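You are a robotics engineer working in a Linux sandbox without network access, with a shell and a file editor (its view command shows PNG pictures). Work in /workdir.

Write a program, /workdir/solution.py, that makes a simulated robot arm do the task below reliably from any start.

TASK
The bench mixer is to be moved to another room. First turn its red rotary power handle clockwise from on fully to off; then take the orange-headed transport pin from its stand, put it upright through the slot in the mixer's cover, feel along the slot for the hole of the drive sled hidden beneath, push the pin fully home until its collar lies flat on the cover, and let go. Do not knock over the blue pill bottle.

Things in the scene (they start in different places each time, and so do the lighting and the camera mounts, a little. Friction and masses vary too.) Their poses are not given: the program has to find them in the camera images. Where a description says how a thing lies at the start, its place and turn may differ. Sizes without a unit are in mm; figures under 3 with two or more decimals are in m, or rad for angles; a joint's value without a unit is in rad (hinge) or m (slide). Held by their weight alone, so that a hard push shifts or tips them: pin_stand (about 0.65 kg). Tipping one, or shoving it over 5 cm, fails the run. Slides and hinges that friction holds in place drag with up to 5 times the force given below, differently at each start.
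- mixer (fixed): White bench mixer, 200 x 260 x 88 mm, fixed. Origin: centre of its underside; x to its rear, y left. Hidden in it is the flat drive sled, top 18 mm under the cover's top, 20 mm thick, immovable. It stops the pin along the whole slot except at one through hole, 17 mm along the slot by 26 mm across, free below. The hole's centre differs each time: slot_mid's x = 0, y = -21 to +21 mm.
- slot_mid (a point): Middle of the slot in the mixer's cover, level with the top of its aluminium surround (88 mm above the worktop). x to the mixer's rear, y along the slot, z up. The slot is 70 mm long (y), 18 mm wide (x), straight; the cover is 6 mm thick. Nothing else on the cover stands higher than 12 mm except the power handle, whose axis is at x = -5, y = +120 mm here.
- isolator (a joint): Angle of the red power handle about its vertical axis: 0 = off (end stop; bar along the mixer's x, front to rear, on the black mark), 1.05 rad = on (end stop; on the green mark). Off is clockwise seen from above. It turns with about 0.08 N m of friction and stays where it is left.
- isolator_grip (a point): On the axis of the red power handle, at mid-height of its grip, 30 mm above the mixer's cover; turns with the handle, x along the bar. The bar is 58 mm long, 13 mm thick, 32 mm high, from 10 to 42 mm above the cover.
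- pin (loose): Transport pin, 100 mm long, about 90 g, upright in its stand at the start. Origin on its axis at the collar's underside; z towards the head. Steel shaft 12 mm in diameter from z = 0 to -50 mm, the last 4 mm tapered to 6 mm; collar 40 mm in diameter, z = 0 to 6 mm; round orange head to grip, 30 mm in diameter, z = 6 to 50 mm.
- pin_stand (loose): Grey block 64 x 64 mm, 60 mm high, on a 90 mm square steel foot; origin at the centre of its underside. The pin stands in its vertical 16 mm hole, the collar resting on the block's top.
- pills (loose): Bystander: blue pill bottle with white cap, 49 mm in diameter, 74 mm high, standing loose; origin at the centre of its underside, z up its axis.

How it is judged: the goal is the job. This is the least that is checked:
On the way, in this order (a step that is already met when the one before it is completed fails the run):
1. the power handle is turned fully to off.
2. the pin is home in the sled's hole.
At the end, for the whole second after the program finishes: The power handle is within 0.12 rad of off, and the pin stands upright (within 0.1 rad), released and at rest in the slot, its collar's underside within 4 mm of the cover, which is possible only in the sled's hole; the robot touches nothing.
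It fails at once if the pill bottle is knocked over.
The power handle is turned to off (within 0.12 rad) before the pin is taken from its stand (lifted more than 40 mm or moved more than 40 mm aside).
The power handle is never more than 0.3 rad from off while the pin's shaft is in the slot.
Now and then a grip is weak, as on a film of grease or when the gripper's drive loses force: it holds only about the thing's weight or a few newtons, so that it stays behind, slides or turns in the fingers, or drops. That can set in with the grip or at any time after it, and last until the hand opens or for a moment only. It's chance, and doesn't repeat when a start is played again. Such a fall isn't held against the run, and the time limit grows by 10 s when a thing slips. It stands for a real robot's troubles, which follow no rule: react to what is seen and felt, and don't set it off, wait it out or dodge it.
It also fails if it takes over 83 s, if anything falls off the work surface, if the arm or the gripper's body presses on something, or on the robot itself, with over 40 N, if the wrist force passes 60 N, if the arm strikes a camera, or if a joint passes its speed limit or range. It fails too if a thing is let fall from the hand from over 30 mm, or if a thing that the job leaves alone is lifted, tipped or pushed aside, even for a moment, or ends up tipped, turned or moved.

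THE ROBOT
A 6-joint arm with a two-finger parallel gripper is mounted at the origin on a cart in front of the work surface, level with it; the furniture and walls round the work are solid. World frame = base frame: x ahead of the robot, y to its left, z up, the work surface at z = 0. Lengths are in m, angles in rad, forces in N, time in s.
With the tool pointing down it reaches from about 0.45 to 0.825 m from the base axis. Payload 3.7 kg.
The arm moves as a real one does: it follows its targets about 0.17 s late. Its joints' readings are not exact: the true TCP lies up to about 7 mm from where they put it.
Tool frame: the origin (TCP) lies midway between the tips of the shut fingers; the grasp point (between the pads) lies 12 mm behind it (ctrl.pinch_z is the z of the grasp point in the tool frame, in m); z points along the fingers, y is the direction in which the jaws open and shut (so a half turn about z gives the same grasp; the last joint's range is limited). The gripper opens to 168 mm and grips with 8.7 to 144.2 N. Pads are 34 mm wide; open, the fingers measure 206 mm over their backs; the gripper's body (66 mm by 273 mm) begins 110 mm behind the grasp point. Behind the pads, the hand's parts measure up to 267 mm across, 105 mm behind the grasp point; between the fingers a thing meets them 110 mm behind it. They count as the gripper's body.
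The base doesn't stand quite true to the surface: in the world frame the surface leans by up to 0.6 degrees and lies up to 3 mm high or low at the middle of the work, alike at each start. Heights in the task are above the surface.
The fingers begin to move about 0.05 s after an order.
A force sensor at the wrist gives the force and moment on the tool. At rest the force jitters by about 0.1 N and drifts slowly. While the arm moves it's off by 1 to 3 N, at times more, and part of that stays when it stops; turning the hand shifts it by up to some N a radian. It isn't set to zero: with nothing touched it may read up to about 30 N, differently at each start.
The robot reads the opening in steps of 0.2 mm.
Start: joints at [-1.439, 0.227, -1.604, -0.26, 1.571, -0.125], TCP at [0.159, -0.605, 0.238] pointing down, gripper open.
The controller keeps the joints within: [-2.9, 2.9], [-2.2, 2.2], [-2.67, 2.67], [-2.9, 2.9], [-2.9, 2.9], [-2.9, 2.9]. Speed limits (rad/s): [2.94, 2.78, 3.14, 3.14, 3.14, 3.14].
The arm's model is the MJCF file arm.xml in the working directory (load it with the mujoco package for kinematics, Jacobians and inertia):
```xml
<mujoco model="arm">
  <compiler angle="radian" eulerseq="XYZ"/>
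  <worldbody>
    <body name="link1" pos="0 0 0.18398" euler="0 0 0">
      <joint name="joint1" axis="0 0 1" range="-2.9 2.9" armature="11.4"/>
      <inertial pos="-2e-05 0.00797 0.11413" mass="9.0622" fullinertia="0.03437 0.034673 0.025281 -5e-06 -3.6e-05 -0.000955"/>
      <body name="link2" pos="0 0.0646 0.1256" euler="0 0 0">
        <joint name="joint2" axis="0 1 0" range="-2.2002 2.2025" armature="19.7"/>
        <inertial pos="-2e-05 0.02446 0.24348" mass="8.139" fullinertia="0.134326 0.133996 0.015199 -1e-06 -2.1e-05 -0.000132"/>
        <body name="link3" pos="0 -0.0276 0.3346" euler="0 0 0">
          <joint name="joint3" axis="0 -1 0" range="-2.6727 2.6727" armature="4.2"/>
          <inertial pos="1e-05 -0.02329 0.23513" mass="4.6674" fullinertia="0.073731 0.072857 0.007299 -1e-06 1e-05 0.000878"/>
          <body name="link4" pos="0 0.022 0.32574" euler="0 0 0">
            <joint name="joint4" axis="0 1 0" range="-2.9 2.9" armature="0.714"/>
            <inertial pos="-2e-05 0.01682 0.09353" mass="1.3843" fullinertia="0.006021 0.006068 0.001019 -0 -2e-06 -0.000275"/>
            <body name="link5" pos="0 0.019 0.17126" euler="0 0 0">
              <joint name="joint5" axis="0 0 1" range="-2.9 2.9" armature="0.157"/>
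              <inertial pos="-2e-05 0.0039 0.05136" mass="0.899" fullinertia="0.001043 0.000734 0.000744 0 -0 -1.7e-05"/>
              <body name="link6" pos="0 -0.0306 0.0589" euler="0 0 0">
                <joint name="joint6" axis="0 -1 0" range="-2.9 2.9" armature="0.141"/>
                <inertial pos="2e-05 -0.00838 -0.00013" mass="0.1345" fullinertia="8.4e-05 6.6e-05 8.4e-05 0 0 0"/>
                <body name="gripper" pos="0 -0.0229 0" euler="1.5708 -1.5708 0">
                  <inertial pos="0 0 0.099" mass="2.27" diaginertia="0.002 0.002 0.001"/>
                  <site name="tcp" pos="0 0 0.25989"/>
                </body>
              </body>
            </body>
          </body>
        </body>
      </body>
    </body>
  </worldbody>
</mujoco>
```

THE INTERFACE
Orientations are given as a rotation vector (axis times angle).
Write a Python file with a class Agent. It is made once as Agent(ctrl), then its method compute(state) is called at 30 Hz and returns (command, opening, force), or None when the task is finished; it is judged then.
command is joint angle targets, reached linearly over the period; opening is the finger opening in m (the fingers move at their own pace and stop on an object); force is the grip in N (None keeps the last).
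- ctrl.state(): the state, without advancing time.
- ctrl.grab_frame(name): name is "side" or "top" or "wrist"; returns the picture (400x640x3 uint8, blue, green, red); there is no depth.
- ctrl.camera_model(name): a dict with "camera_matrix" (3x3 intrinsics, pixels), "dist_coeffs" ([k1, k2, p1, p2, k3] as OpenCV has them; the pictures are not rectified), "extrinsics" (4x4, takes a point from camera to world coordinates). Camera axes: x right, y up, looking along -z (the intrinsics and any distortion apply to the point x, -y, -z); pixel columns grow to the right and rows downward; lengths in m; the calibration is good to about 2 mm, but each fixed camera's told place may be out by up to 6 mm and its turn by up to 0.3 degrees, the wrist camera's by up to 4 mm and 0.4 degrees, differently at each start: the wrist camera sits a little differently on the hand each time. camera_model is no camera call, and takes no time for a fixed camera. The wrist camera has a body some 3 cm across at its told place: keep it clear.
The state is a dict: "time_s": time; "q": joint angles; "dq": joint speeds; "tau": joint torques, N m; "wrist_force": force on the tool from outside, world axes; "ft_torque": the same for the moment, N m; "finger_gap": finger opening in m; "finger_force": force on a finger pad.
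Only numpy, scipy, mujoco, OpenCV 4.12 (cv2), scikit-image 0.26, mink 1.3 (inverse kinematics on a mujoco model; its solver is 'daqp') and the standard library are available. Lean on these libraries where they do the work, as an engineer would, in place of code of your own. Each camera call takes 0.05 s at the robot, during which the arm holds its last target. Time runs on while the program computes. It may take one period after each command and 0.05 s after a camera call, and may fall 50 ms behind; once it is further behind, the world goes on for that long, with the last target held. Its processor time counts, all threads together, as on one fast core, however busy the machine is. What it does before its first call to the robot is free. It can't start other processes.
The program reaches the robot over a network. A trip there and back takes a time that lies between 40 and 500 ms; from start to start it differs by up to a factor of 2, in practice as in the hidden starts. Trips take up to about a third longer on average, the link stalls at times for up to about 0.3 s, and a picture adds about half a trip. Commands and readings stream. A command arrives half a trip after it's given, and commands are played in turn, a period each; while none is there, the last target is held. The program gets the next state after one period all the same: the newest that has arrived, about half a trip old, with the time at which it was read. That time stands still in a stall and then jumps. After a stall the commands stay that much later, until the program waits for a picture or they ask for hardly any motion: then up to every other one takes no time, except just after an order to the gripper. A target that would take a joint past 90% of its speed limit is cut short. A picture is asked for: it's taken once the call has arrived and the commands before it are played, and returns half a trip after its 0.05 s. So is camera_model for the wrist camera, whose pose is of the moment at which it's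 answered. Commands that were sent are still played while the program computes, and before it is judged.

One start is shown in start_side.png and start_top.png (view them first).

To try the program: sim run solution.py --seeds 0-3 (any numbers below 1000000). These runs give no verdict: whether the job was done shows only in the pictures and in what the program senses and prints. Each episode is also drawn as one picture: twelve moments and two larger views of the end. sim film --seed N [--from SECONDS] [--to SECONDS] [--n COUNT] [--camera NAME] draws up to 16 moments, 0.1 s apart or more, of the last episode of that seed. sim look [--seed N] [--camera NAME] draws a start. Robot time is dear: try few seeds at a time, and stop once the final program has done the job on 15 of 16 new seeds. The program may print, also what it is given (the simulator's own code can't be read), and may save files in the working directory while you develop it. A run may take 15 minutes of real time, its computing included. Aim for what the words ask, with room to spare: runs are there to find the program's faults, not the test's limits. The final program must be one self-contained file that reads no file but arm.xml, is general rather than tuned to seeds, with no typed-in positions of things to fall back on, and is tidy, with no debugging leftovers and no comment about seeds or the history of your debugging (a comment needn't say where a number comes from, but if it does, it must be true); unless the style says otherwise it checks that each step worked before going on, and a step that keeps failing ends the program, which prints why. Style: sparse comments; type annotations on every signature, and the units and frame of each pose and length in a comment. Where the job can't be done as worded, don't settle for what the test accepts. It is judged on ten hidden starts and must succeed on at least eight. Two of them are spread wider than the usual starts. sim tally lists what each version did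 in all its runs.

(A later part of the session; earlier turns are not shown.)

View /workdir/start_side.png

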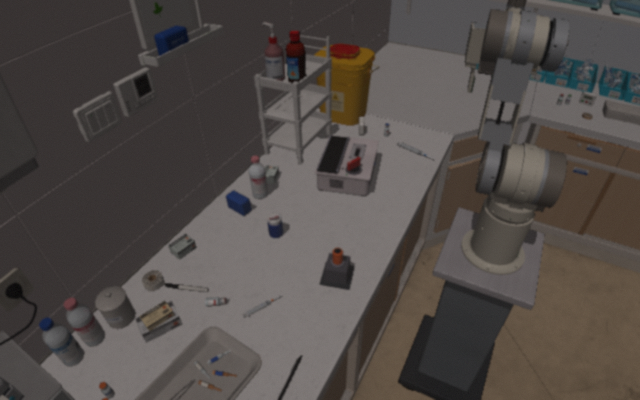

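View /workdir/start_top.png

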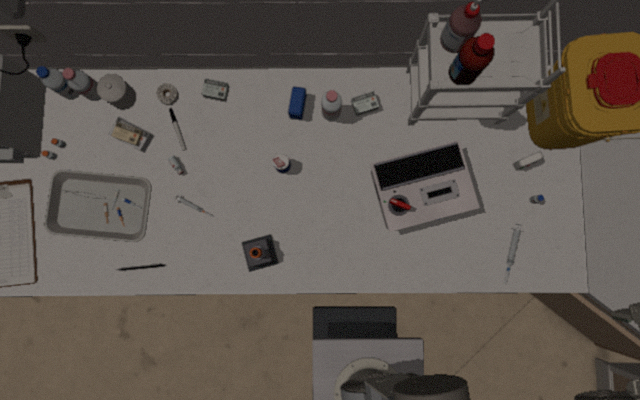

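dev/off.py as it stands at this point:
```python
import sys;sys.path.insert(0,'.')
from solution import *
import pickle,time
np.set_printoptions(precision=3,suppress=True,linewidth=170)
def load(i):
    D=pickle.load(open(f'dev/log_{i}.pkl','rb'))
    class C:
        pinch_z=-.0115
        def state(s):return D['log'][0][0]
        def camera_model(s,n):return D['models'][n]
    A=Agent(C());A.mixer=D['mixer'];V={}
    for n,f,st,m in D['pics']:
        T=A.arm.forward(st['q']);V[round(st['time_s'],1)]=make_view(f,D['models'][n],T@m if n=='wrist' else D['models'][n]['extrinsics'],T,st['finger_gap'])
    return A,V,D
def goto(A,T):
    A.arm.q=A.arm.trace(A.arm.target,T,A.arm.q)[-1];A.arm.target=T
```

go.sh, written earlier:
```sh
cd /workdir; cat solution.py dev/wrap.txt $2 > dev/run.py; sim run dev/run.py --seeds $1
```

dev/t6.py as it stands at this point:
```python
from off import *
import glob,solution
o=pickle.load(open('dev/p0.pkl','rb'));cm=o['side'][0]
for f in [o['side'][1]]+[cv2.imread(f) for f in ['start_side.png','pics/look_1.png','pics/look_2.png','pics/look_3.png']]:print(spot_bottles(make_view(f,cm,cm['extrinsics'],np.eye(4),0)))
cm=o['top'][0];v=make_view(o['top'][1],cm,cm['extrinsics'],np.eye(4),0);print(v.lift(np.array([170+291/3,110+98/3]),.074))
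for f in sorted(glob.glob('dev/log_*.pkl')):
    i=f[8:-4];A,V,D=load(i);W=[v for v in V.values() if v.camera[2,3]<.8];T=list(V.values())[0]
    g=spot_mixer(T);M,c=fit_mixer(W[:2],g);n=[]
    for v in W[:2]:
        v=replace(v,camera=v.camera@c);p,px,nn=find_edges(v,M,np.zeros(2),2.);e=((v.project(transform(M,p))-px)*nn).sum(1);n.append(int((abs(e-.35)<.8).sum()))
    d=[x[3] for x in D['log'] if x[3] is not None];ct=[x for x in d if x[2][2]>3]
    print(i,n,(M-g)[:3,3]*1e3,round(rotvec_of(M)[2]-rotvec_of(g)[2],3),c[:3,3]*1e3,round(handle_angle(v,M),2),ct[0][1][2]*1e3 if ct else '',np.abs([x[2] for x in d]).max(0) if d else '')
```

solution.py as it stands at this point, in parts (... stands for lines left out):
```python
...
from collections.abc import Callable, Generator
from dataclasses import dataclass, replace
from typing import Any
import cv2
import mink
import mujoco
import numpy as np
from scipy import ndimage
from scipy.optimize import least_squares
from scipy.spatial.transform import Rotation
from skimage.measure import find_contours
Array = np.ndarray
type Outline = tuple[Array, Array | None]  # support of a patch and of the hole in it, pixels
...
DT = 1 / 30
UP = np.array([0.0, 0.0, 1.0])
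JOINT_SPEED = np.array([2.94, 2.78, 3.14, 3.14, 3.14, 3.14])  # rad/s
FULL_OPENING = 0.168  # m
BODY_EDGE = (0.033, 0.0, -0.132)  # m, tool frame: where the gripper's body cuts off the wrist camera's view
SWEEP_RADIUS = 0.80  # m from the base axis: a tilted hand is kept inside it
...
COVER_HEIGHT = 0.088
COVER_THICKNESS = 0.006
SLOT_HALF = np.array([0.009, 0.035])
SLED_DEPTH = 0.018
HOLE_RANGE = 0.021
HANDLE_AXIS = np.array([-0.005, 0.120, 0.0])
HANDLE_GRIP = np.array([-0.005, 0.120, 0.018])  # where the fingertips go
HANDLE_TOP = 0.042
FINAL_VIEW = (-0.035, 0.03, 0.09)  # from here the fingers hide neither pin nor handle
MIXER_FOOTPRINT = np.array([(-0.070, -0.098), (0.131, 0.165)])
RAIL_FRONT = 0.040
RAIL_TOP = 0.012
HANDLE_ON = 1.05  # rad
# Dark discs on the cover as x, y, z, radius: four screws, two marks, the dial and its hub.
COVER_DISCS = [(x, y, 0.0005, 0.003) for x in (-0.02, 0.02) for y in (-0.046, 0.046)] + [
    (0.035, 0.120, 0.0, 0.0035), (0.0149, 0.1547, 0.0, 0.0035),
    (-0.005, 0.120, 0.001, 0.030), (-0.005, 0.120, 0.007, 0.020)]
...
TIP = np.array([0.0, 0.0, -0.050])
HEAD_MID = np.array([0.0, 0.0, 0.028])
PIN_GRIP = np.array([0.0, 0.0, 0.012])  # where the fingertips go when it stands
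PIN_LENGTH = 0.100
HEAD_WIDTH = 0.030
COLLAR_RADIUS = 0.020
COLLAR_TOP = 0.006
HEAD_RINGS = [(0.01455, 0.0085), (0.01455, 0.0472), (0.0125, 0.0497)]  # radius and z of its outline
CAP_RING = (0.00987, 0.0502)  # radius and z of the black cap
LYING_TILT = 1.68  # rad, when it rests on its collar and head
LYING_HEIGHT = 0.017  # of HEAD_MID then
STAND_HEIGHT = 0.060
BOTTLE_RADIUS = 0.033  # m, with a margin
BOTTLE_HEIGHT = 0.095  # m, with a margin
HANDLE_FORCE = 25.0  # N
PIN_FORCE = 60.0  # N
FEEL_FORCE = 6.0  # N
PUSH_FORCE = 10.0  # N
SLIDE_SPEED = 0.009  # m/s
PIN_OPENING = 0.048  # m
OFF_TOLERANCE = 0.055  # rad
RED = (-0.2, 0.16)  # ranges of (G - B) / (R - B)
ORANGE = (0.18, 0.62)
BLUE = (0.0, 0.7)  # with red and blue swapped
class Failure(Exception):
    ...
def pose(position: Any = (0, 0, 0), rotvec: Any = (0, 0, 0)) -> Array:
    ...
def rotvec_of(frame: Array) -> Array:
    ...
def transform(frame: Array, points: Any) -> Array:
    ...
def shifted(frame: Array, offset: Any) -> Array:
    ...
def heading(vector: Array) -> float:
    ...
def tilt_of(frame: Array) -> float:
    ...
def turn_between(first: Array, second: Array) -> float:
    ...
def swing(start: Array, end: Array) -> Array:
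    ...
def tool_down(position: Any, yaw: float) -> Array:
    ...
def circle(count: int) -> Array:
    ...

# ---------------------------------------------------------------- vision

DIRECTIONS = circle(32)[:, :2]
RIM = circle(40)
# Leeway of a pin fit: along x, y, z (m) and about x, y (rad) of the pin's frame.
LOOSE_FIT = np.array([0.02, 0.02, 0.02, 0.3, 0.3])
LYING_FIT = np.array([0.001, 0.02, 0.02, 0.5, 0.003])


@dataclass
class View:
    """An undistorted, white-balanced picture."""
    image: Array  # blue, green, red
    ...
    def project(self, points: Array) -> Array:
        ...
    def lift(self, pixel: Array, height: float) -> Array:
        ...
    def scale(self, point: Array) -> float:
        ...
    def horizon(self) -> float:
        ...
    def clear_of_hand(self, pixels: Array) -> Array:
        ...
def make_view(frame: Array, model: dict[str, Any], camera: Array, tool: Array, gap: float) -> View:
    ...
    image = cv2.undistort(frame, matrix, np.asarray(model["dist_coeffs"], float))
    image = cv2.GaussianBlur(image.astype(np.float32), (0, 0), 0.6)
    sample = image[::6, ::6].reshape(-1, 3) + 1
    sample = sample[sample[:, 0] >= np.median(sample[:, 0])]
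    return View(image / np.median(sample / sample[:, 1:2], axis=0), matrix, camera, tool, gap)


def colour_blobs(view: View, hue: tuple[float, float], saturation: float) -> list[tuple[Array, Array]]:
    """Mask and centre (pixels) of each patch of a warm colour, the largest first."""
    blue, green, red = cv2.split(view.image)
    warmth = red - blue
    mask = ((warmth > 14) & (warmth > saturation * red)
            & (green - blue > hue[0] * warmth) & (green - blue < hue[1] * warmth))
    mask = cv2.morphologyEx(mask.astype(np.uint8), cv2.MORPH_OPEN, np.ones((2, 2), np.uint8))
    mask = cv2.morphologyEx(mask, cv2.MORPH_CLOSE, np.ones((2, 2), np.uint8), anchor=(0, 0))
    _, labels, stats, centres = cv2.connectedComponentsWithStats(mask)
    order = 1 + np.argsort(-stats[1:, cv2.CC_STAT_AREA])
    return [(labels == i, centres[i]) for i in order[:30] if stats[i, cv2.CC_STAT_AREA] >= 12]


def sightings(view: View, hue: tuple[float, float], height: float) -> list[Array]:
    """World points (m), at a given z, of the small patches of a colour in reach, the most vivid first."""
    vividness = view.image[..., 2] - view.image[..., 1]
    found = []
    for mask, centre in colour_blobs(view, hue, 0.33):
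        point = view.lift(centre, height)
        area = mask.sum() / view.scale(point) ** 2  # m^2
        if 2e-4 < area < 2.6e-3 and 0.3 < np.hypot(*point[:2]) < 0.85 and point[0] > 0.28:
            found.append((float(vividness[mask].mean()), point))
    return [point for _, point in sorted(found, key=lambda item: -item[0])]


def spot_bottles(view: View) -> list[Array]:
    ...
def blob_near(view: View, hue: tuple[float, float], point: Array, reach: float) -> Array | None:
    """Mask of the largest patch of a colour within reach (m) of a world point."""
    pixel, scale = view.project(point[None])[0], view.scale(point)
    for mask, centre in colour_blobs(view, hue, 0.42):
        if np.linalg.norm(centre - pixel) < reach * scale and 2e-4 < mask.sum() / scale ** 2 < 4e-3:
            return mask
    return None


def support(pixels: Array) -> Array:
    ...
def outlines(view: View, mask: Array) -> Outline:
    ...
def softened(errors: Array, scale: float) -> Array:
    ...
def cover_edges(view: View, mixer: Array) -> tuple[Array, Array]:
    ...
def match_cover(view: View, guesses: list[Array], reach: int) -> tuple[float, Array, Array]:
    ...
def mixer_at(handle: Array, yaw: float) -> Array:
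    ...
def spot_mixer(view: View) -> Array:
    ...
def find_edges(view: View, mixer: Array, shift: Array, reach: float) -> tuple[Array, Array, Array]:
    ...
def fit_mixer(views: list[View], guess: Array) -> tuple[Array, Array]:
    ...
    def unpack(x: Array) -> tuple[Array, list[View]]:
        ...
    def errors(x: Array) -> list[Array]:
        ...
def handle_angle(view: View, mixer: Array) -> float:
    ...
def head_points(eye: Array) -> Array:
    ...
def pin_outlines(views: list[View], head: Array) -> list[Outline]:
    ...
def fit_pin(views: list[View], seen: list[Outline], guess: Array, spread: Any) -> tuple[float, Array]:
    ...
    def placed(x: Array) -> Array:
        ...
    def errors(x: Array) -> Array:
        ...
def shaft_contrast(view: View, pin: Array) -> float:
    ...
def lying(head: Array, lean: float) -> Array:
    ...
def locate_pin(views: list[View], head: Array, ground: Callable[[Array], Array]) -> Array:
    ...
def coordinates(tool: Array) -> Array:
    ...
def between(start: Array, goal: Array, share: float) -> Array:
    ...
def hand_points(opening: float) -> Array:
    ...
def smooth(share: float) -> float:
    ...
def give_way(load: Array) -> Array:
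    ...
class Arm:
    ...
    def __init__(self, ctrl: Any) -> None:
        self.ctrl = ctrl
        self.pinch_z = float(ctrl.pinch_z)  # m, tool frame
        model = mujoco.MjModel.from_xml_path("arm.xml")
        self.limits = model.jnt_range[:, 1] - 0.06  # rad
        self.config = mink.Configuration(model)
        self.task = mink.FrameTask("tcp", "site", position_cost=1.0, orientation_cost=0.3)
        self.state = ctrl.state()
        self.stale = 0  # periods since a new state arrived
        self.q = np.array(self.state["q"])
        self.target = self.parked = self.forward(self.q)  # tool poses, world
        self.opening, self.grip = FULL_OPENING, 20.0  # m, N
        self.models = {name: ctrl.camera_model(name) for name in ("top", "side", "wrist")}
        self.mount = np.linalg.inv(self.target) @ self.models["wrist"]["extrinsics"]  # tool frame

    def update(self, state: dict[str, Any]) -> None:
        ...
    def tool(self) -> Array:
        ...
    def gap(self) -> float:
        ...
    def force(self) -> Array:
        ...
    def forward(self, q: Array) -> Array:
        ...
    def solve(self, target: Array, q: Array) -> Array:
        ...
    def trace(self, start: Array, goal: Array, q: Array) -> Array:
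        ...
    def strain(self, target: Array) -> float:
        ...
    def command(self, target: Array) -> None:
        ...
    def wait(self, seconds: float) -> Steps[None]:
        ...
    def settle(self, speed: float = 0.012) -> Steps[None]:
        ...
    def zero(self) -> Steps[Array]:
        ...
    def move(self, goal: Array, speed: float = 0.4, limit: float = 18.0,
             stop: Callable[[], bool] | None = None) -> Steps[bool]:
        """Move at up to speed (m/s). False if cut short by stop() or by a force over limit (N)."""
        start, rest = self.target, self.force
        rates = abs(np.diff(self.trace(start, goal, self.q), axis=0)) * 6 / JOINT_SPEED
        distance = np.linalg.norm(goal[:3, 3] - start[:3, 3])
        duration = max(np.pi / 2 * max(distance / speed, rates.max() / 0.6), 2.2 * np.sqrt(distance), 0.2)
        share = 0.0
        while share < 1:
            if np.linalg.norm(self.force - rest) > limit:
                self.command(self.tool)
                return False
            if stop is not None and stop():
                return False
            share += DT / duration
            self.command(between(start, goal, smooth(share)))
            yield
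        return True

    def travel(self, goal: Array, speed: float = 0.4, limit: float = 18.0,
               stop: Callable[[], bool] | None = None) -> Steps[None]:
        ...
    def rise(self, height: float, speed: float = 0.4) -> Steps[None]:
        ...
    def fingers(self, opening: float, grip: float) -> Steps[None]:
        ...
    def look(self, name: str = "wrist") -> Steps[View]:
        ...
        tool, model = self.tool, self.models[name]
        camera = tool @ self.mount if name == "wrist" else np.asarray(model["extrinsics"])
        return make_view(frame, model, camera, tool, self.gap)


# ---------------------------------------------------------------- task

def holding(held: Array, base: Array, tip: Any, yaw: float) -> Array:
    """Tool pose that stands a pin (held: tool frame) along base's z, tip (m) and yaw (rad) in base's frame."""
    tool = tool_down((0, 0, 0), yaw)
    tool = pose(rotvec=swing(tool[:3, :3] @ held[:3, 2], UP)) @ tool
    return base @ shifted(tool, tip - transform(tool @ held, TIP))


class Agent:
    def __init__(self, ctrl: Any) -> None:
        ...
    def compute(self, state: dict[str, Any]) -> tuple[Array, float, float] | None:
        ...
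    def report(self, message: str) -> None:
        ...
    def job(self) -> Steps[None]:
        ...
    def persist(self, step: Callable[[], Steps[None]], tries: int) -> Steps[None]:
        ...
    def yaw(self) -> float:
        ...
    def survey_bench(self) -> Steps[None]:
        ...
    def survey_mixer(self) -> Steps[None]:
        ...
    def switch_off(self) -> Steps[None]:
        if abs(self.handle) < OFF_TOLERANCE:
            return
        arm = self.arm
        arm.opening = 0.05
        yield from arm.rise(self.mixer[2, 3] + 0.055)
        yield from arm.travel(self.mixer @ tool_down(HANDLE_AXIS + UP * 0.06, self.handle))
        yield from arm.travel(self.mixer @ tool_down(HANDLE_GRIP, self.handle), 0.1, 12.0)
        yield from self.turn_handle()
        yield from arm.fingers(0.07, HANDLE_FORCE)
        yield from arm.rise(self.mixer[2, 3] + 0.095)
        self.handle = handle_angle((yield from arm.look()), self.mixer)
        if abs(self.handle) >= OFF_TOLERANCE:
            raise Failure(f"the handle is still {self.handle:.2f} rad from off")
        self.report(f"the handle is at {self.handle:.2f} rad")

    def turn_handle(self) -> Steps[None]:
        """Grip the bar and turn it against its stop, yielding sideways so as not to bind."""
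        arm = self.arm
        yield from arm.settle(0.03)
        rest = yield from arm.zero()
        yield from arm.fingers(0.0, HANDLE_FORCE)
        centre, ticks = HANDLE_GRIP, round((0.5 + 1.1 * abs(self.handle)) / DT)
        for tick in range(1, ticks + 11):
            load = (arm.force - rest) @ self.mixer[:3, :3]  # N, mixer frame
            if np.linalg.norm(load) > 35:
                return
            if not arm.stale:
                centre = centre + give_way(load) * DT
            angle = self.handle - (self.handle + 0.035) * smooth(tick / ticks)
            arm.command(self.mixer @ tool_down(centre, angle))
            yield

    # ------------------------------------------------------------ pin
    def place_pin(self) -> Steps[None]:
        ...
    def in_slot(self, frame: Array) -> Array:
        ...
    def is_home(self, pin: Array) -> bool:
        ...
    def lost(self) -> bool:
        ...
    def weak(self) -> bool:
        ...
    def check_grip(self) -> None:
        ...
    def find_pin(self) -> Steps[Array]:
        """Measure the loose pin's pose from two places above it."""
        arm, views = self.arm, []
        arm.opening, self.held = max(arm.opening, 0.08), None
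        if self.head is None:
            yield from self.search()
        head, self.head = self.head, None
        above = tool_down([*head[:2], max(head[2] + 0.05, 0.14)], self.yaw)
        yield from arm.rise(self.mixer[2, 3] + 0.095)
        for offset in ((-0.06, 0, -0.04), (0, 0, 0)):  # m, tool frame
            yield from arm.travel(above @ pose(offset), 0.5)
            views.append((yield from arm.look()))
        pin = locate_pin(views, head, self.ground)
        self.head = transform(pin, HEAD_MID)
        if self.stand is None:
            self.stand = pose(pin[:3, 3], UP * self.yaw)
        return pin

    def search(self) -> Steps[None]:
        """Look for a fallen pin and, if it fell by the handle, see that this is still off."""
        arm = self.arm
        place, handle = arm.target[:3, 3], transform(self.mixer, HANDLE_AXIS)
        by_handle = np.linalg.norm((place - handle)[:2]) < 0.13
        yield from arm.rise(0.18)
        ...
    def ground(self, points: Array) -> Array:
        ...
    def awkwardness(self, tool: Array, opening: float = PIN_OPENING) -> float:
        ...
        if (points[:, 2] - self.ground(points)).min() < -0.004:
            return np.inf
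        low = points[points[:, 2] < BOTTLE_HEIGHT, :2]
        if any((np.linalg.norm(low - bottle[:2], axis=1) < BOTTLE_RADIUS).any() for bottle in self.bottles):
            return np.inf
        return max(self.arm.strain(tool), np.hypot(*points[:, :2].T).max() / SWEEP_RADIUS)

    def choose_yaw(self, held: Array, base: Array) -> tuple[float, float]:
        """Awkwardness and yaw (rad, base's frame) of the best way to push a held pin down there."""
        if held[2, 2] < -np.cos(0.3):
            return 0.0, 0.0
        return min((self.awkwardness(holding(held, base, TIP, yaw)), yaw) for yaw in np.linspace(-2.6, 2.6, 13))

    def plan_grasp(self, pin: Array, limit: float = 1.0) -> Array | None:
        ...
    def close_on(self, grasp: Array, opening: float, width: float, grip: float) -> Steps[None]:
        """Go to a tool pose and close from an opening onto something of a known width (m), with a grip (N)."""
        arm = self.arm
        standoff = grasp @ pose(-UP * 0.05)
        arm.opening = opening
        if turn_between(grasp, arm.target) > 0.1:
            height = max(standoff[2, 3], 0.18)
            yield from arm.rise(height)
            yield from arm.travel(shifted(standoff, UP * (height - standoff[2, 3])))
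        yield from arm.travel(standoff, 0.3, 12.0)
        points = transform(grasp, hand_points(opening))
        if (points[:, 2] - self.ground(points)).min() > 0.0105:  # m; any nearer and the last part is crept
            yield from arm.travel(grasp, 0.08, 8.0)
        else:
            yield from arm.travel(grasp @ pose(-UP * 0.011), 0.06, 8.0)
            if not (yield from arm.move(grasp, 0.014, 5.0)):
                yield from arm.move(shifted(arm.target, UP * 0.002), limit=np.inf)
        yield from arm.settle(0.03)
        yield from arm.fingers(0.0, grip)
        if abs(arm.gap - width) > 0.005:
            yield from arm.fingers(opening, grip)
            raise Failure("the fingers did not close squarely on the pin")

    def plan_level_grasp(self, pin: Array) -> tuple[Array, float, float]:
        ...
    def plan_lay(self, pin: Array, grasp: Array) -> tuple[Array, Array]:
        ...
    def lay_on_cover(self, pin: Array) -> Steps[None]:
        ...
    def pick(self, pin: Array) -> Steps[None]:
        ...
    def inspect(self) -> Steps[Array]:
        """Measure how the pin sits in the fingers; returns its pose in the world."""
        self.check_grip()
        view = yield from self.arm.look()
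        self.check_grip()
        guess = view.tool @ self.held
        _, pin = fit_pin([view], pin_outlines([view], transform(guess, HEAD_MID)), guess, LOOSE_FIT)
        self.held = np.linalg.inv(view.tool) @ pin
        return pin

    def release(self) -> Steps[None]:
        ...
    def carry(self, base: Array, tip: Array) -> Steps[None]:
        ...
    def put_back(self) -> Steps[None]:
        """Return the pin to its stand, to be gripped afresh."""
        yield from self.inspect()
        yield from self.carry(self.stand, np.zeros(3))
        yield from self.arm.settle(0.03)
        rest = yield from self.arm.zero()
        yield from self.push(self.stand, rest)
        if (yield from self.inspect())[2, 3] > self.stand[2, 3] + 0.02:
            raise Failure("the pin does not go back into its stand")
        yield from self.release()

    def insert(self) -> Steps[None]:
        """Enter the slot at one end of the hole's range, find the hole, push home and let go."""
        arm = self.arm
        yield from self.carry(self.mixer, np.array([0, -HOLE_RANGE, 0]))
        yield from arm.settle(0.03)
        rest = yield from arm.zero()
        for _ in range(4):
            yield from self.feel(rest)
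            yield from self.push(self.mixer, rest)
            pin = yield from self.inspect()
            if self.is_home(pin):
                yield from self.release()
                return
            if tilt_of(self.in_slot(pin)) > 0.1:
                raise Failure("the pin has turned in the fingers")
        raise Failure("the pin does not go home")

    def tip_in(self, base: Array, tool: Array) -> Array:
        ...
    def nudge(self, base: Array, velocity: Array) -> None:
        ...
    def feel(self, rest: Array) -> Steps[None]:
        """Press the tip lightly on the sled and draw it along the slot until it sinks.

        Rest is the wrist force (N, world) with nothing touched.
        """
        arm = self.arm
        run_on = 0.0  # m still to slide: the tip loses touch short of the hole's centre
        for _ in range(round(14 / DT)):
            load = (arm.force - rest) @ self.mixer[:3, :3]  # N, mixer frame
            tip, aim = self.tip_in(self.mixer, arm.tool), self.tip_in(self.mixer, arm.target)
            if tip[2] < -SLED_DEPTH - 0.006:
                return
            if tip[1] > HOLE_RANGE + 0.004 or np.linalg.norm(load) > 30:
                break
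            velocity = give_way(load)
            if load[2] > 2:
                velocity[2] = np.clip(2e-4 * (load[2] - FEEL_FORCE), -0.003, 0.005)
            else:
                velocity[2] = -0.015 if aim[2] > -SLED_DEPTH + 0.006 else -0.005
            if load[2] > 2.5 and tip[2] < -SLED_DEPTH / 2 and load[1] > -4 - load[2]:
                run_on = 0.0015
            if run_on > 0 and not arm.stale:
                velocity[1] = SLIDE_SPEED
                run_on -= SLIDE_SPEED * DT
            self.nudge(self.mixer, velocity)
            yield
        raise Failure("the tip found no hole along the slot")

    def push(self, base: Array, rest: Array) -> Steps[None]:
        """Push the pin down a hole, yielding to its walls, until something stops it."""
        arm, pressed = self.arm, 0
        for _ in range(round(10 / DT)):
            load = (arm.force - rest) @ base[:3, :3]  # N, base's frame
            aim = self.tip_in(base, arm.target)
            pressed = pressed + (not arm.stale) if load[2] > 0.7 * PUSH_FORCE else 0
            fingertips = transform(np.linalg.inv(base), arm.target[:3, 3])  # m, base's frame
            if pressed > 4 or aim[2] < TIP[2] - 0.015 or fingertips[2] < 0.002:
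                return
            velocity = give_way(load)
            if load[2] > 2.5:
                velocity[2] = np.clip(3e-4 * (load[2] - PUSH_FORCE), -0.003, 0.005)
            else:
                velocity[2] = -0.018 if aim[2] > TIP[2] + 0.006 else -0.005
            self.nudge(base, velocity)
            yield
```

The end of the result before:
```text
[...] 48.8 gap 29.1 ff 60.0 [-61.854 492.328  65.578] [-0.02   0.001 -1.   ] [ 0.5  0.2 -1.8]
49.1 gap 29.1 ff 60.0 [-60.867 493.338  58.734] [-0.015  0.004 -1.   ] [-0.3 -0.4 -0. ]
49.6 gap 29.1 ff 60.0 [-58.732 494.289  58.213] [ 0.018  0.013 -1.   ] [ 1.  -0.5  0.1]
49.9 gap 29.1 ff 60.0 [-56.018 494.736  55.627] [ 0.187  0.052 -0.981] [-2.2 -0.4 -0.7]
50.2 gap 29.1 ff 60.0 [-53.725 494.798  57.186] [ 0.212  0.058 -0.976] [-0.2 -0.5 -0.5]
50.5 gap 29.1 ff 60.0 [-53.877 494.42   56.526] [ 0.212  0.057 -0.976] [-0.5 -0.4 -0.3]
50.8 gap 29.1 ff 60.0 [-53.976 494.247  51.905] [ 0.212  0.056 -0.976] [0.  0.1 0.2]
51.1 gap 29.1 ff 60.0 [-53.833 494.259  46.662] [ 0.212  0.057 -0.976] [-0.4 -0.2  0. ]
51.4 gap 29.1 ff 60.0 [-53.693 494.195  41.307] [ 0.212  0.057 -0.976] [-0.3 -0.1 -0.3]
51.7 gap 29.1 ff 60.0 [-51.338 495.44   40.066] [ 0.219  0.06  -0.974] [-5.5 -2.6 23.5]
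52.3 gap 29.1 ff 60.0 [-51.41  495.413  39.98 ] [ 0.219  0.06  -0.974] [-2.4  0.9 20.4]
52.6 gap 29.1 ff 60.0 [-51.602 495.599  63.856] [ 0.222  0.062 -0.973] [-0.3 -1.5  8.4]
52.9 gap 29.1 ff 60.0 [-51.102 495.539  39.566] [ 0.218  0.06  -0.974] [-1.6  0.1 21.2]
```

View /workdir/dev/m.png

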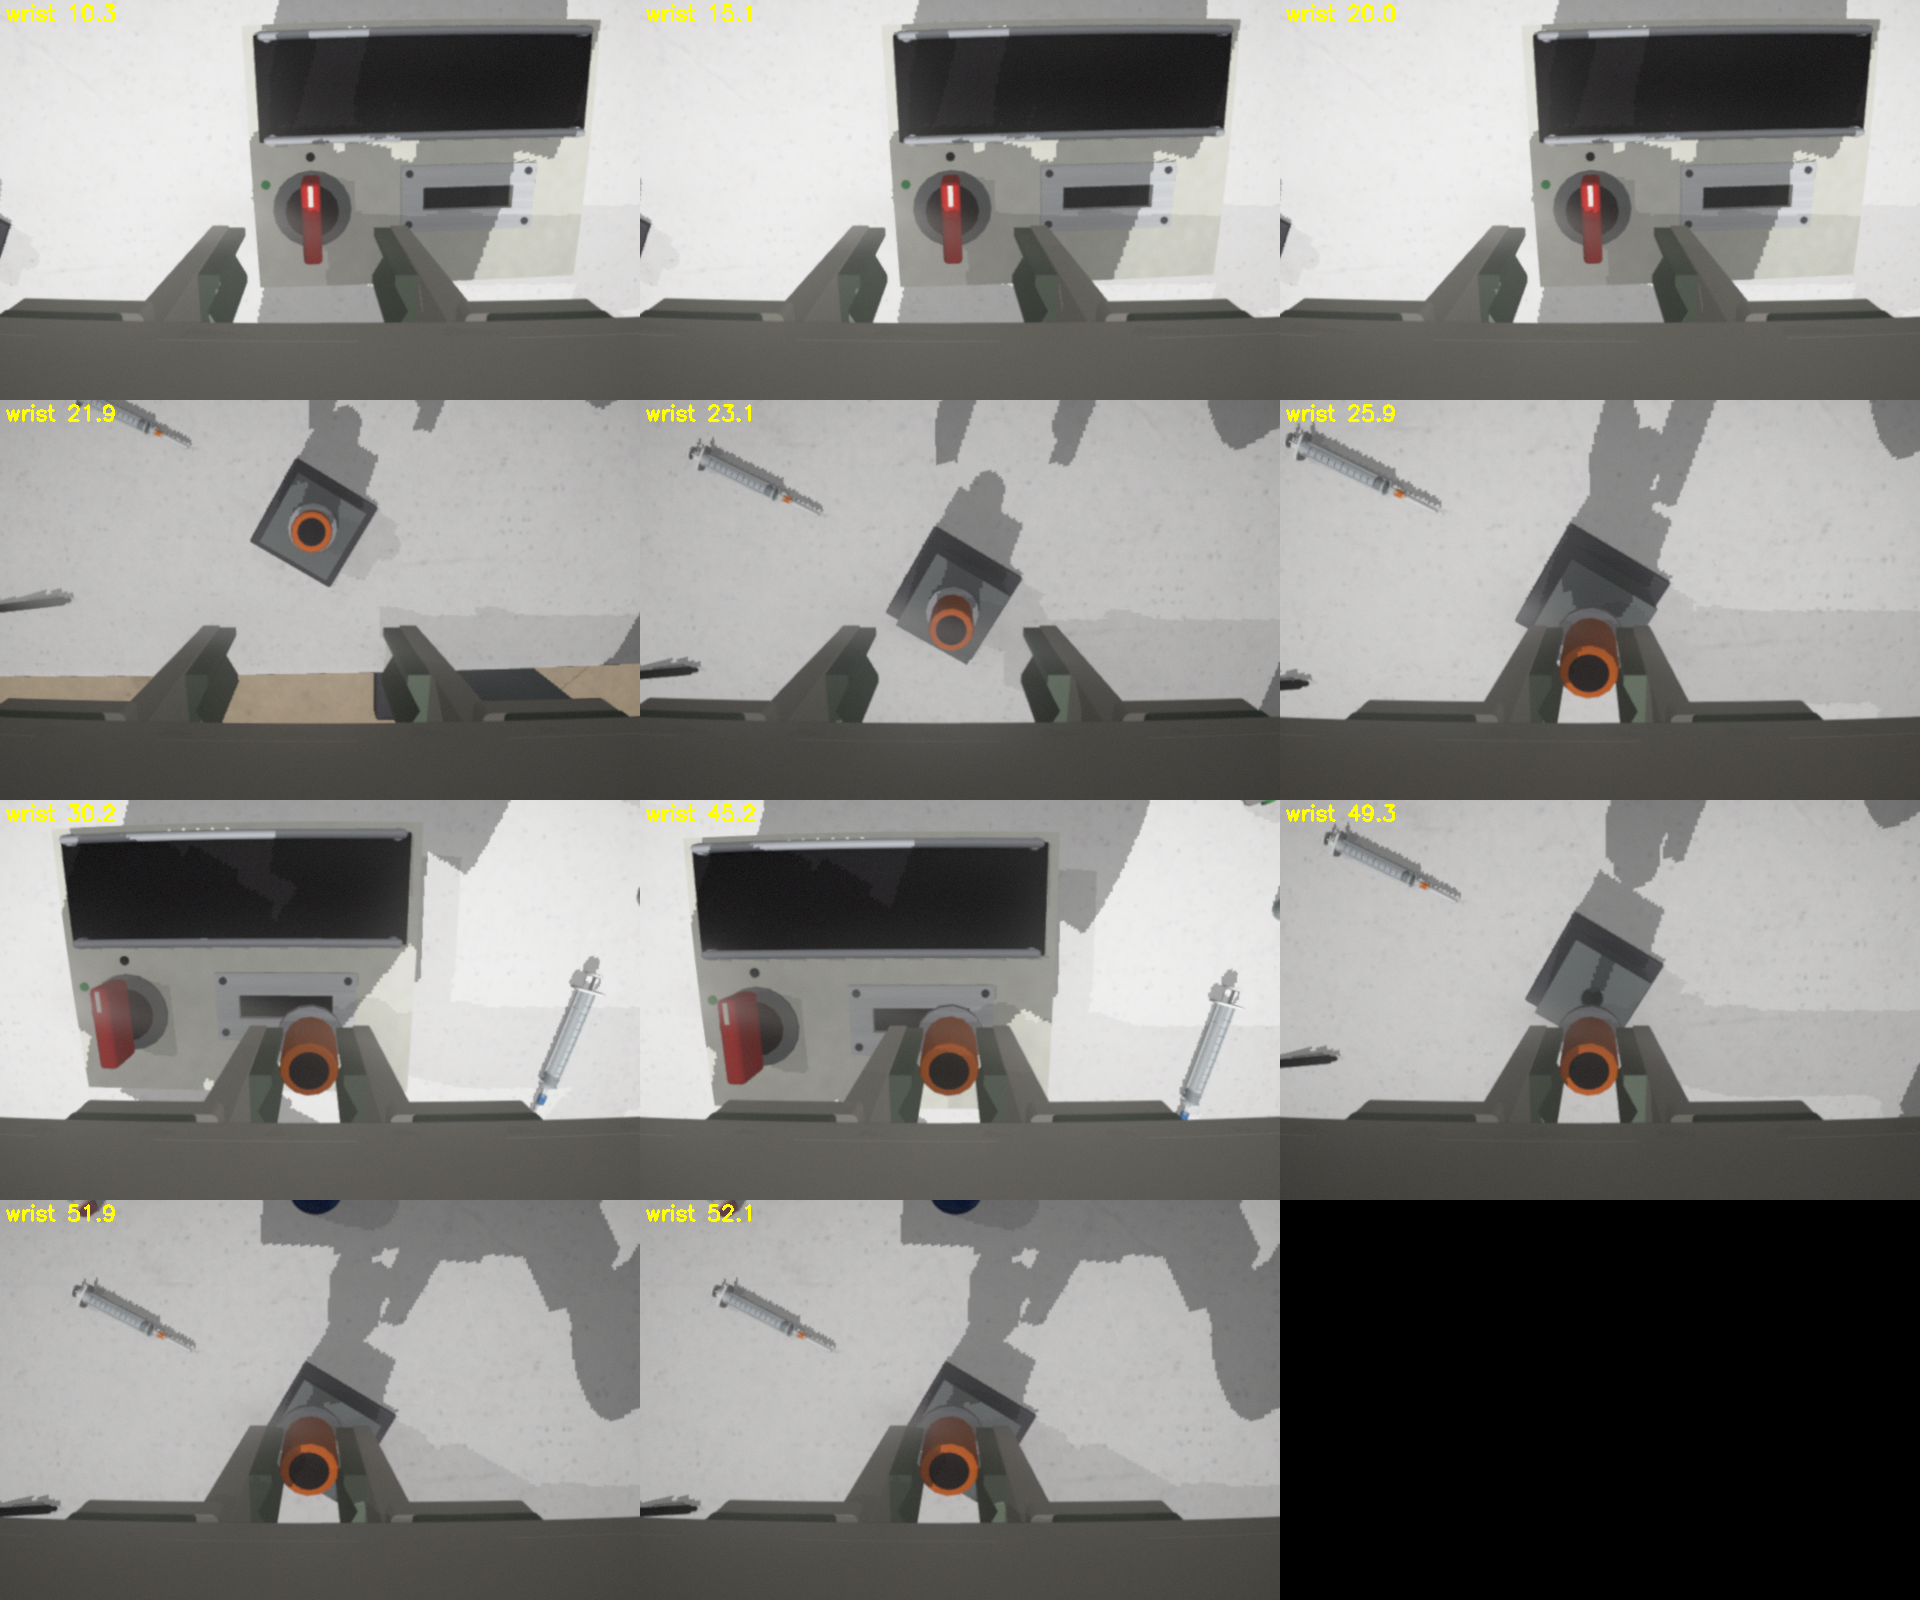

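```bash
cd /workdir; cp solution.py dev/old.py; python - <<'E'
s=open('solution.py').read()
def rep(a,b):
    global s
    assert a in s,a
    s=s.replace(a,b)
def cut(a,b,new):
    global s
    i=s.index(a);j=s.index(b,i);s=s[:i]+new+s[j:]
cut("def colour_blobs(","    mask = cv2.morphologyEx(mask.astype",'''def colour_blobs(view: View, hues: tuple[float, float], purity: float) -> list[tuple[Array, Array]]:
    """Mask and centre (pixels) of each patch of a warm colour, the largest first.

    Purity is the least (R - G) / R. Yellower hues need more, which keeps out the tan floor.
    """
    blue, green, red = cv2.split(view.image)
    warmth = np.maximum(red - blue, 1)
    hue = (green - blue) / warmth
    mask = ((warmth > 12) & (hue > hues[0]) & (hue < hues[1])
            & (red - green > (purity + 0.45 * np.maximum(hue - 0.35, 0)) * red))
''')
rep("colour_blobs(view, hue, 0.33)","colour_blobs(view, hue, 0.17)")
rep("colour_blobs(view, hue, 0.42)","colour_blobs(view, hue, 0.11)")
open('solution.py','w').write(s)
E
cat > dev/t8.py <<'E'
from off import *
import glob,solution as N,old as O
tiles=[]
for f in sorted(glob.glob('dev/log_*.pkl')):
    i=f[8:-4];A,V,D=load(i);out=[]
    for t,v in V.items():
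        if v.camera[2,3]>.8 or t<8: continue
        loc=A.in_slot(v.tool)
        if loc[2,2]<-.99 and abs(loc[0,3])<.05 and -.03<loc[1,3]<.13 and v.gap>.045:
            r=[]
            for M in (O,N):
                try:r.append('%.2f'%M.handle_angle(v,A.mixer))
                except Exception:r.append('X')
            out.append('h%.0f:'%t+'/'.join(r))
        if .027<v.gap<.032:
            r=[]
            for M in (O,N):
                g=v.tool@pose((0,0,.012),(np.pi,0,0))
                try:
                    sn=M.pin_outlines([v],transform(g,HEAD_MID));e,p=M.fit_pin([v],sn,g,LOOSE_FIT);h=np.linalg.inv(v.tool)@p
                    r.append('%.2f%s z%.1f tip%.1f,%.1f'%(e,'' if sn[0][1] is not None else '!',h[2,3]*1e3,*transform(h,TIP)[:2]*1e3))
                except Exception as x:r.append('X')
            out.append('\n      p%.0f: '%t+'  |  '.join(r)+'  ')
    print(i,' '.join(out))
E
cd dev; ln -sf ../arm.xml . ; cd ..; python dev/t8.py
```

```text
115203 h10:0.02/0.02 
      p16: 0.18 z12.0 tip-0.5,0.2  |  0.18 z12.0 tip-0.5,0.2   
      p17: 0.17 z11.8 tip-0.4,0.3  |  0.17 z11.8 tip-0.4,0.3   
      p18: 0.17 z12.0 tip-0.4,0.3  |  0.17 z12.0 tip-0.4,0.3   
      p24: 0.18 z11.7 tip-1.1,0.4  |  0.18 z11.7 tip-1.1,0.4   
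      p30: 0.18 z11.2 tip-0.3,0.3  |  0.18 z11.2 tip-0.3,0.3   
      p33: 0.12 z11.5 tip-0.3,0.3  |  0.12 z11.5 tip-0.3,0.3   
      p41: 0.17 z11.0 tip-0.4,0.1  |  0.17 z10.9 tip-0.3,0.1   h43:0.01/0.01
183894 h10:0.01/0.01 
      p16: 0.14 z12.7 tip-0.8,0.4  |  0.14 z12.7 tip-0.8,0.4   h19:0.02/0.02 h37:0.01/0.01 
      p42: 0.31 z10.4 tip-60.8,0.7  |  0.31 z10.4 tip-60.8,0.7   
      p47: 0.24 z11.7 tip-60.5,0.8  |  0.24 z11.7 tip-60.5,0.8   
      p56: 0.22 z12.2 tip-60.3,0.7  |  0.22 z12.2 tip-60.3,0.7   h59:0.00/0.00
214505 h10:0.00/0.00 
      p16: 0.15 z11.7 tip-0.3,0.6  |  0.15 z11.7 tip-0.3,0.6   
      p20: 0.15 z11.5 tip-0.3,0.6  |  0.15 z11.5 tip-0.3,0.6   h36:0.00/0.00
214719 h10:0.01/0.01 
      p15: 0.11 z36.0 tip-1.4,0.1  |  0.11 z36.0 tip-1.4,0.1   
      p22: 0.14 z10.9 tip-0.2,-0.1  |  0.14 z10.9 tip-0.2,-0.1  
214911 h10:0.01/0.00 
      p15: 0.14 z11.3 tip-0.3,-0.1  |  0.14 z11.3 tip-0.3,-0.1   h19:0.01/0.01 h31:0.01/0.01 h33:0.01/0.01
214986 h10:0.00/0.00 
      p15: 0.16 z9.9 tip-0.1,0.2  |  0.16 z9.9 tip-0.1,0.2   h19:-0.02/-0.02 h35:0.00/0.00 h38:0.00/0.00 h48:0.00/0.00 h51:0.00/0.00 h61:0.00/0.00 h64:0.00/0.00 h74:0.00/0.00 h77:0.00/0.00
222207 h10:0.00/0.00 
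      p16: 0.18 z11.6 tip-0.6,-0.0  |  0.18 z11.6 tip-0.6,-0.0   
      p20: 0.24 z10.9 tip-0.7,-0.1  |  0.24 z10.9 tip-0.7,-0.1   
      p30: 0.22 z11.1 tip-1.3,-0.3  |  0.22 z11.1 tip-1.3,-0.3   h32:0.01/0.01
232261 h10:0.08/0.01 h15:0.08/0.01 h20:0.01/0.01 
      p26: 0.38 z20.0 tip3.6,2.0  |  0.18 z19.2 tip5.1,0.4   
      p30: 0.91 z25.5 tip-3.6,0.6  |  0.11 z22.0 tip4.9,-0.3   
      p45: 0.29 z22.2 tip4.6,0.7  |  0.15 z21.7 tip5.7,-0.2   
      p49: 0.99 z28.7 tip-21.2,5.8  |  0.18 z21.6 tip4.8,-0.0   
      p52: 0.95 z27.0 tip-9.0,5.1  |  0.20 z21.4 tip5.8,-0.3   
      p52: 0.91 z26.6 tip-7.5,5.2  |  0.20 z21.4 tip5.9,-0.3   
      p54: 0.95 z24.8 tip-1.0,3.0  |  0.20 z21.3 tip7.1,-0.4   
      p57: 0.92 z24.1 tip1.5,3.3  |  0.21 z21.2 tip8.1,-0.5   
      p59: 0.81 z23.0 tip4.4,2.5  |  0.22 z21.1 tip8.8,-0.4   
      p61: 0.81 z23.1 tip4.0,1.9  |  0.21 z21.2 tip8.3,-0.4  
253828 h10:0.01/0.01 
      p16: 0.13 z11.9 tip-0.5,0.3  |  0.13 z11.9 tip-0.5,0.3   
      p20: 0.15 z11.6 tip-0.5,0.3  |  0.15 z11.6 tip-0.5,0.3   
      p28: 0.18 z11.2 tip-0.7,0.3  |  0.18 z11.2 tip-0.7,0.3   h30:0.00/0.00
266590 h10:0.00/0.00 
      p16: 0.14 z12.2 tip-0.5,0.1  |  0.14 z12.2 tip-0.5,0.1   
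      p20: 0.13 z12.4 tip-0.5,-0.0  |  0.13 z12.4 tip-0.5,-0.0   
      p31: 0.15 z12.1 tip-0.5,-0.2  |  0.15 z12.1 tip-0.5,-0.2   h32:0.00/0.00
31324 h10:0.01/0.01 
      p15: 0.15 z12.2 tip-1.1,0.2  |  0.15 z12.2 tip-1.1,0.2   
      p19: 0.13 z12.3 tip-1.2,0.2  |  0.13 z12.3 tip-1.2,0.2   
      p30: 0.14 z12.2 tip-1.8,0.2  |  0.14 z12.2 tip-1.8,0.2   h31:0.01/0.01
365194 h10:-0.01/-0.01 
      p16: 0.14 z12.0 tip-0.6,0.3  |  0.14 z12.0 tip-0.6,0.3   h22:0.01/0.01 h37:0.00/0.00 
      p43: 0.28 z11.2 tip-61.1,0.3  |  0.28 z11.2 tip-61.1,0.3   
      p48: 0.27 z11.7 tip-60.7,0.4  |  0.27 z11.7 tip-60.7,0.4   
      p59: 0.24 z12.0 tip-60.3,0.3  |  0.24 z12.0 tip-60.3,0.3   h62:0.00/0.00
634541 h10:0.01/0.01 
      p15: 0.20 z10.3 tip-0.5,0.1  |  0.20 z10.3 tip-0.5,0.1   
      p19: 0.18 z10.5 tip-0.4,0.2  |  0.18 z10.5 tip-0.4,0.2   h23:0.01/0.01 h25:0.00/0.00 
      p28: 0.17 z12.2 tip1.7,0.0  |  0.17 z12.2 tip1.7,0.0   
      p29: 0.17 z12.3 tip1.7,0.0  |  0.17 z12.3 tip1.7,0.0   
      p38: 0.20 z12.2 tip1.8,-0.1  |  0.20 z12.2 tip1.8,-0.1   h40:0.00/0.00
762053 h10:0.01/0.00 
      p16: 0.19 z11.6 tip-0.7,0.3  |  0.19 z11.6 tip-0.7,0.3   
      p20: 0.17 z11.9 tip-0.7,0.3  |  0.18 z11.9 tip-0.7,0.3   
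      p32: 0.18 z11.5 tip-0.7,-0.3  |  0.18 z11.5 tip-0.7,-0.3   h34:0.05/0.01
812424 h10:0.44/0.44 h15:0.01/0.01 
      p21: 0.15 z12.1 tip-0.9,0.5  |  0.15 z12.1 tip-0.9,0.5   
      p25: 0.12 z12.4 tip-0.8,0.4  |  0.12 z12.4 tip-0.8,0.4   
      p32: 0.14 z12.4 tip-1.0,0.3  |  0.14 z12.4 tip-1.0,0.3   h34:0.00/0.00
865350 h10:0.01/0.00 
      p16: 0.12 z11.8 tip-0.7,-0.0  |  0.12 z11.8 tip-0.7,-0.0   
      p20: 0.15 z11.3 tip-0.6,-0.1  |  0.15 z11.3 tip-0.6,-0.1   
      p28: 0.17 z11.3 tip-0.1,-0.1  |  0.17 z11.3 tip-0.1,-0.1   h30:0.06/0.00 h34:0.01/0.01
871643 h10:0.01/0.01 
      p16: 0.15 z12.7 tip-1.3,0.2  |  0.15 z12.7 tip-1.3,0.2   
      p20: 0.15 z12.7 tip-1.2,0.1  |  0.15 z12.7 tip-1.2,0.1   
      p32: 0.19 z6.2 tip-1.7,-0.2  |  0.19 z6.2 tip-1.7,-0.2   h34:0.01/0.01
874661 h10:0.00/0.00 
      p16: 0.13 z13.6 tip-0.7,0.2  |  0.13 z13.6 tip-0.7,0.2   
      p28: 0.25 z6.8 tip-60.2,-0.4  |  0.25 z6.8 tip-60.2,-0.4   
      p32: 0.34 z7.4 tip-60.5,-0.5  |  0.34 z7.4 tip-60.5,-0.5   
      p44: 0.28 z7.8 tip-60.8,-0.7  |  0.28 z7.8 tip-60.8,-0.7   h47:-0.02/-0.02
966744 h10:0.00/0.00 
      p15: 0.19 z11.0 tip-0.5,0.1  |  0.19 z11.0 tip-0.5,0.1   
      p18: 0.14 z11.8 tip-0.5,0.1  |  0.14 z11.8 tip-0.5,0.1   
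      p27: 0.14 z11.8 tip-0.5,0.0  |  0.14 z11.8 tip-0.5,0.0   h29:0.01/0.01
```

```bash
cd /workdir; python - <<'E'
s=open('solution.py').read()
def rep(a,b):
    global s
    assert a in s,a
    s=s.replace(a,b)
def cut(a,b,new):
    global s
    i=s.index(a);j=s.index(b,i);s=s[:i]+new+s[j:]
rep("LYING_FIT = np","UPRIGHT_FIT = np.array([0.02, 0.02, 0.02, 0.003, 0.003])\nSLIDING_FIT = np.array([1e-4, 1e-4, 0.02, 0.001, 0.001])\nLYING_FIT = np")
rep("""        _, pin = fit_pin([view], pin_outlines([view], transform(guess, HEAD_MID)), guess, LOOSE_FIT)
""","""        seen = pin_outlines([view], transform(guess, HEAD_MID))
        misfit, pin = fit_pin([view], seen, guess, LOOSE_FIT)
        if misfit > 0.6:  # pixels: too ragged an outline to tell a turn from
            _, pin = fit_pin([view], seen, guess, SLIDING_FIT)
""")
rep("""        pin = locate_pin(views, head, self.ground)
        self.head = transform(pin, HEAD_MID)
        if self.stand is None:
            self.stand = pose(pin[:3, 3], UP * self.yaw)
        return pin
""","""        if self.stand is None:
            misfit, pin = fit_pin(views, pin_outlines(views, head), pose(head - HEAD_MID), UPRIGHT_FIT)
            if misfit > 2.5:
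                raise Failure("the orange patch in the wrist pictures is no upright pin")
            self.stand = pose(pin[:3, 3], UP * self.yaw)
        else:
            pin = locate_pin(views, head, self.ground)
        self.head = transform(pin, HEAD_MID)
        return pin
""")
# guard and zero
rep("        self.q = np.array(self.state[\"q\"])\n","        self.rest = self.force  # N, world: the reading with nothing touched\n        self.q = np.array(self.state[\"q\"])\n")
cut("    def zero(","    def move(",'''    def zero(self) -> Steps[None]:
        """Come to rest, touching nothing, and take the force reading as zero."""
        yield from self.settle(0.03)
        readings = []
        for _ in range(5):
            yield
            readings.append(self.force)
        self.rest = np.mean(readings, axis=0)

    def load(self, frame: Array) -> Array:
        """Contact force on the tool (N) in a frame's axes."""
        return (self.force - self.rest) @ frame[:3, :3]

''')
rep("start, rest = self.target, self.force","start, before = self.target, self.force")
rep("if np.linalg.norm(self.force - rest) > limit:","if min(np.linalg.norm(self.force - before), np.linalg.norm(self.force - self.rest)) > limit:")
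rep("by a force over limit (N)","by a new force over limit (N)")
rep("        yield from arm.settle(0.03)\n        rest = yield from arm.zero()\n","        yield from arm.zero()\n")
rep("        yield from self.arm.settle(0.03)\n        rest = yield from self.arm.zero()\n","        yield from self.arm.zero()\n")
rep("(arm.force - rest) @ self.mixer[:3, :3]  # N, mixer frame","arm.load(self.mixer)")
rep("(arm.force - rest) @ base[:3, :3]  # N, base's frame","arm.load(base)")
rep("self.push(self.stand, rest)","self.push(self.stand)")
rep("base: Array, rest: Array","base: Array")
# handle
rep("        yield from self.turn_handle()\n","        felt_off = yield from self.turn_handle()\n")
rep("""        if abs(self.handle) >= OFF_TOLERANCE:
            raise Failure(f"the handle is still {self.handle:.2f} rad from off")
        self.report(f"the handle is at {self.handle:.2f} rad")
""","""        if abs(self.handle) >= (2 * OFF_TOLERANCE if felt_off else OFF_TOLERANCE):
            raise Failure(f"the handle is still {self.handle:.2f} rad from off")
        self.report(f"the handle is off, seen at {self.handle:.2f} rad")
        self.handle = 0.0
""")
rep('''    def turn_handle(self) -> Steps[None]:
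        """Grip the bar and turn it against its stop, yielding sideways so as not to bind."""''','''    def turn_handle(self) -> Steps[bool]:
        """Turn the bar against its stop, yielding sideways. True if it ends up square between the fingers."""''')
rep("> 35:\n                return\n","> 35:\n                return False\n")
rep("""            arm.command(self.mixer @ tool_down(centre, angle))
            yield
""","""            arm.command(self.mixer @ tool_down(centre, angle))
            yield
        return abs(arm.gap - HANDLE_WIDTH) < 0.0015
""")
rep("HANDLE_TOP = 0.042\n","HANDLE_TOP = 0.042\nHANDLE_WIDTH = 0.013\n")
# feel
rep("""        for _ in range(4):
            yield from self.feel(rest)
            yield from self.push(self.mixer, rest)
""","""        steps_across = [0.006, -0.012, 0.017, -0.022]  # m, mixer's x: tried in turn if the tip lands on the cover
        for _ in range(4):
            while not (yield from self.feel()):
                yield from arm.rise(arm.tool[2, 3] + 0.006)
                if not steps_across:
                    raise Failure("the tip does not find the slot")
                yield from arm.travel(shifted(arm.target, self.mixer[:3, 0] * steps_across.pop(0)))
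            yield from self.push(self.mixer)
""")
cut("    def feel(","            if tip[1] > HOLE_RANGE",'''    def feel(self) -> Steps[bool]:
        """Press the tip lightly on the sled and draw it along until it sinks. False if it stays on the cover."""
        arm = self.arm
        run_on = 0.0  # m still to slide: the tip loses touch short of the hole's centre
        on_cover = 0.0  # s
        for _ in range(round(14 / DT)):
            load = arm.load(self.mixer)
            tip, aim = self.tip_in(self.mixer, arm.tool), self.tip_in(self.mixer, arm.target)
            in_slot = tip[2] < -SLED_DEPTH / 2
            if tip[2] < -SLED_DEPTH - 0.006:
                return True
            if load[2] > 2.5 and not in_slot:
                on_cover += DT
            if on_cover > 0.8:
                return False
''')
rep("if aim[2] > -SLED_DEPTH + 0.006 else -0.005","if aim[2] > -SLED_DEPTH + 0.006 and not on_cover else -0.005")
rep("if load[2] > 2.5 and tip[2] < -SLED_DEPTH / 2 and load[1]","if load[2] > 2.5 and in_slot and load[1]")
open('solution.py','w').write(s)
E
grep -n "rest" solution.py | grep -v resting; awk 'length>120' solution.py
sed -i 's/^o=pickle.load.*/&/' dev/t1.py; python dev/t1.py 2>&1 | head -37 | cut -c1-110 | awk -F'array' '{print NF-1}' | tr '\n' ' '; python dev/t1.py 2>&1 | head -37 | grep -E "^(8|10|12|19|39) "; python dev/t6.py 2>&1 | head -6
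cat > dev/bias.txt <<'E'
_ca=Agent.carry
def _cb(s,base,tip):
    yield from _ca(s,base,tip+(np.array([.0075,0,0]) if base is s.mixer else 0))
Agent.carry=_cb
E
bash dev/go.sh 106; bash dev/go.sh 16 dev/bias.txt
```

```text
61:LYING_TILT = 1.68  # rad, when it rests on its collar and head
424:    shade = ndimage.map_coordinates(view.image[..., 1], pixels.T[::-1], order=1, mode="nearest").reshape(-1, 4) + 10
439:    # Seen from the side the outline hardly shows the tilt, so that is taken from how a pin rests.
497:        self.rest = self.force  # N, world: the reading with nothing touched
565:        """Wait until the arm has come to rest (joint speed in rad/s) near its target."""
572:        """Come to rest, touching nothing, and take the force reading as zero."""
578:        self.rest = np.mean(readings, axis=0)
582:        return (self.force - self.rest) @ frame[:3, :3]
593:            if min(np.linalg.norm(self.force - before), np.linalg.norm(self.force - self.rest)) > limit:
1 1 1 1 2 0 1 1 1 1 1 1 1 1 1 1 1 1 1 1 1 1 1 1 1 1 1 1 1 1 1 1 1 1 1 1 0 8 [ 0.5872 -0.      0.088 ] -0.22 0.085 [array([0.4901, 0.3163, 0.1   ])] 0.1
10 [ 0.6214 -0.1546  0.088 ] -0.1 0.079 [] 0.07
12 [ 0.5764 -0.1142  0.088 ] 0.2 0.081 [array([0.4115, 0.3288, 0.1   ])] 0.08
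19 [ 0.5005 -0.034   0.088 ] -0.25 0.074 [array([0.4972, 0.292 , 0.1   ])] 0.07
39 [ 0.4659 -0.127   0.088 ] 0.26 0.084 [array([0.5958, 0.2908, 0.1   ])] 0.11
[array([0.71 , 0.306, 0.028])]
[array([0.637, 0.226, 0.028])]
[array([0.575, 0.405, 0.028])]
[array([0.621, 0.438, 0.028])]
[array([0.635, 0.372, 0.028])]
[0.716 0.294 0.074]
seed 106: ran (31.96 s, 0.2 s of it while the program computed)
  peaks (forces smoothed over 0.04 s; joint_speed as a share of its limit): {'wrist_N': 16.32, 'joint_speed': 0.57}
  printed:
     10.4 s  the handle is off, seen at 0.01 rad
     30.6 s  the pin's collar is at [  0.4 -15.7  -0.4] mm in the slot's frame
     30.6 s  done: the handle is off and the pin is home
    log 571835 mixer [ 0.4685 -0.1606  0.0874] [-0.0025  0.0142 -0.0361]
seed 106 drawn, picture: /workdir/pics/film_32_106.png
1 run
seed 16: ran (39.39 s, 0.19 s of it while the program computed)
  peaks (forces smoothed over 0.04 s; joint_speed as a share of its limit): {'wrist_N': 33.73, 'joint_speed': 0.57}
  printed:
     10.2 s  the handle is off, seen at 0.00 rad
     17.4 s  place_pin: the grip gave way as the pin was lifted
     38.0 s  the pin's collar is at [  3.8 -21.3   2.8] mm in the slot's frame
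     38.0 s  done: the handle is off and the pin is home
    log 288106 mixer [ 0.5649 -0.1802  0.0874] [-0.0081  0.0133 -0.1048]
seed 16 drawn, picture: /workdir/pics/film_33_16.png
1 run
```

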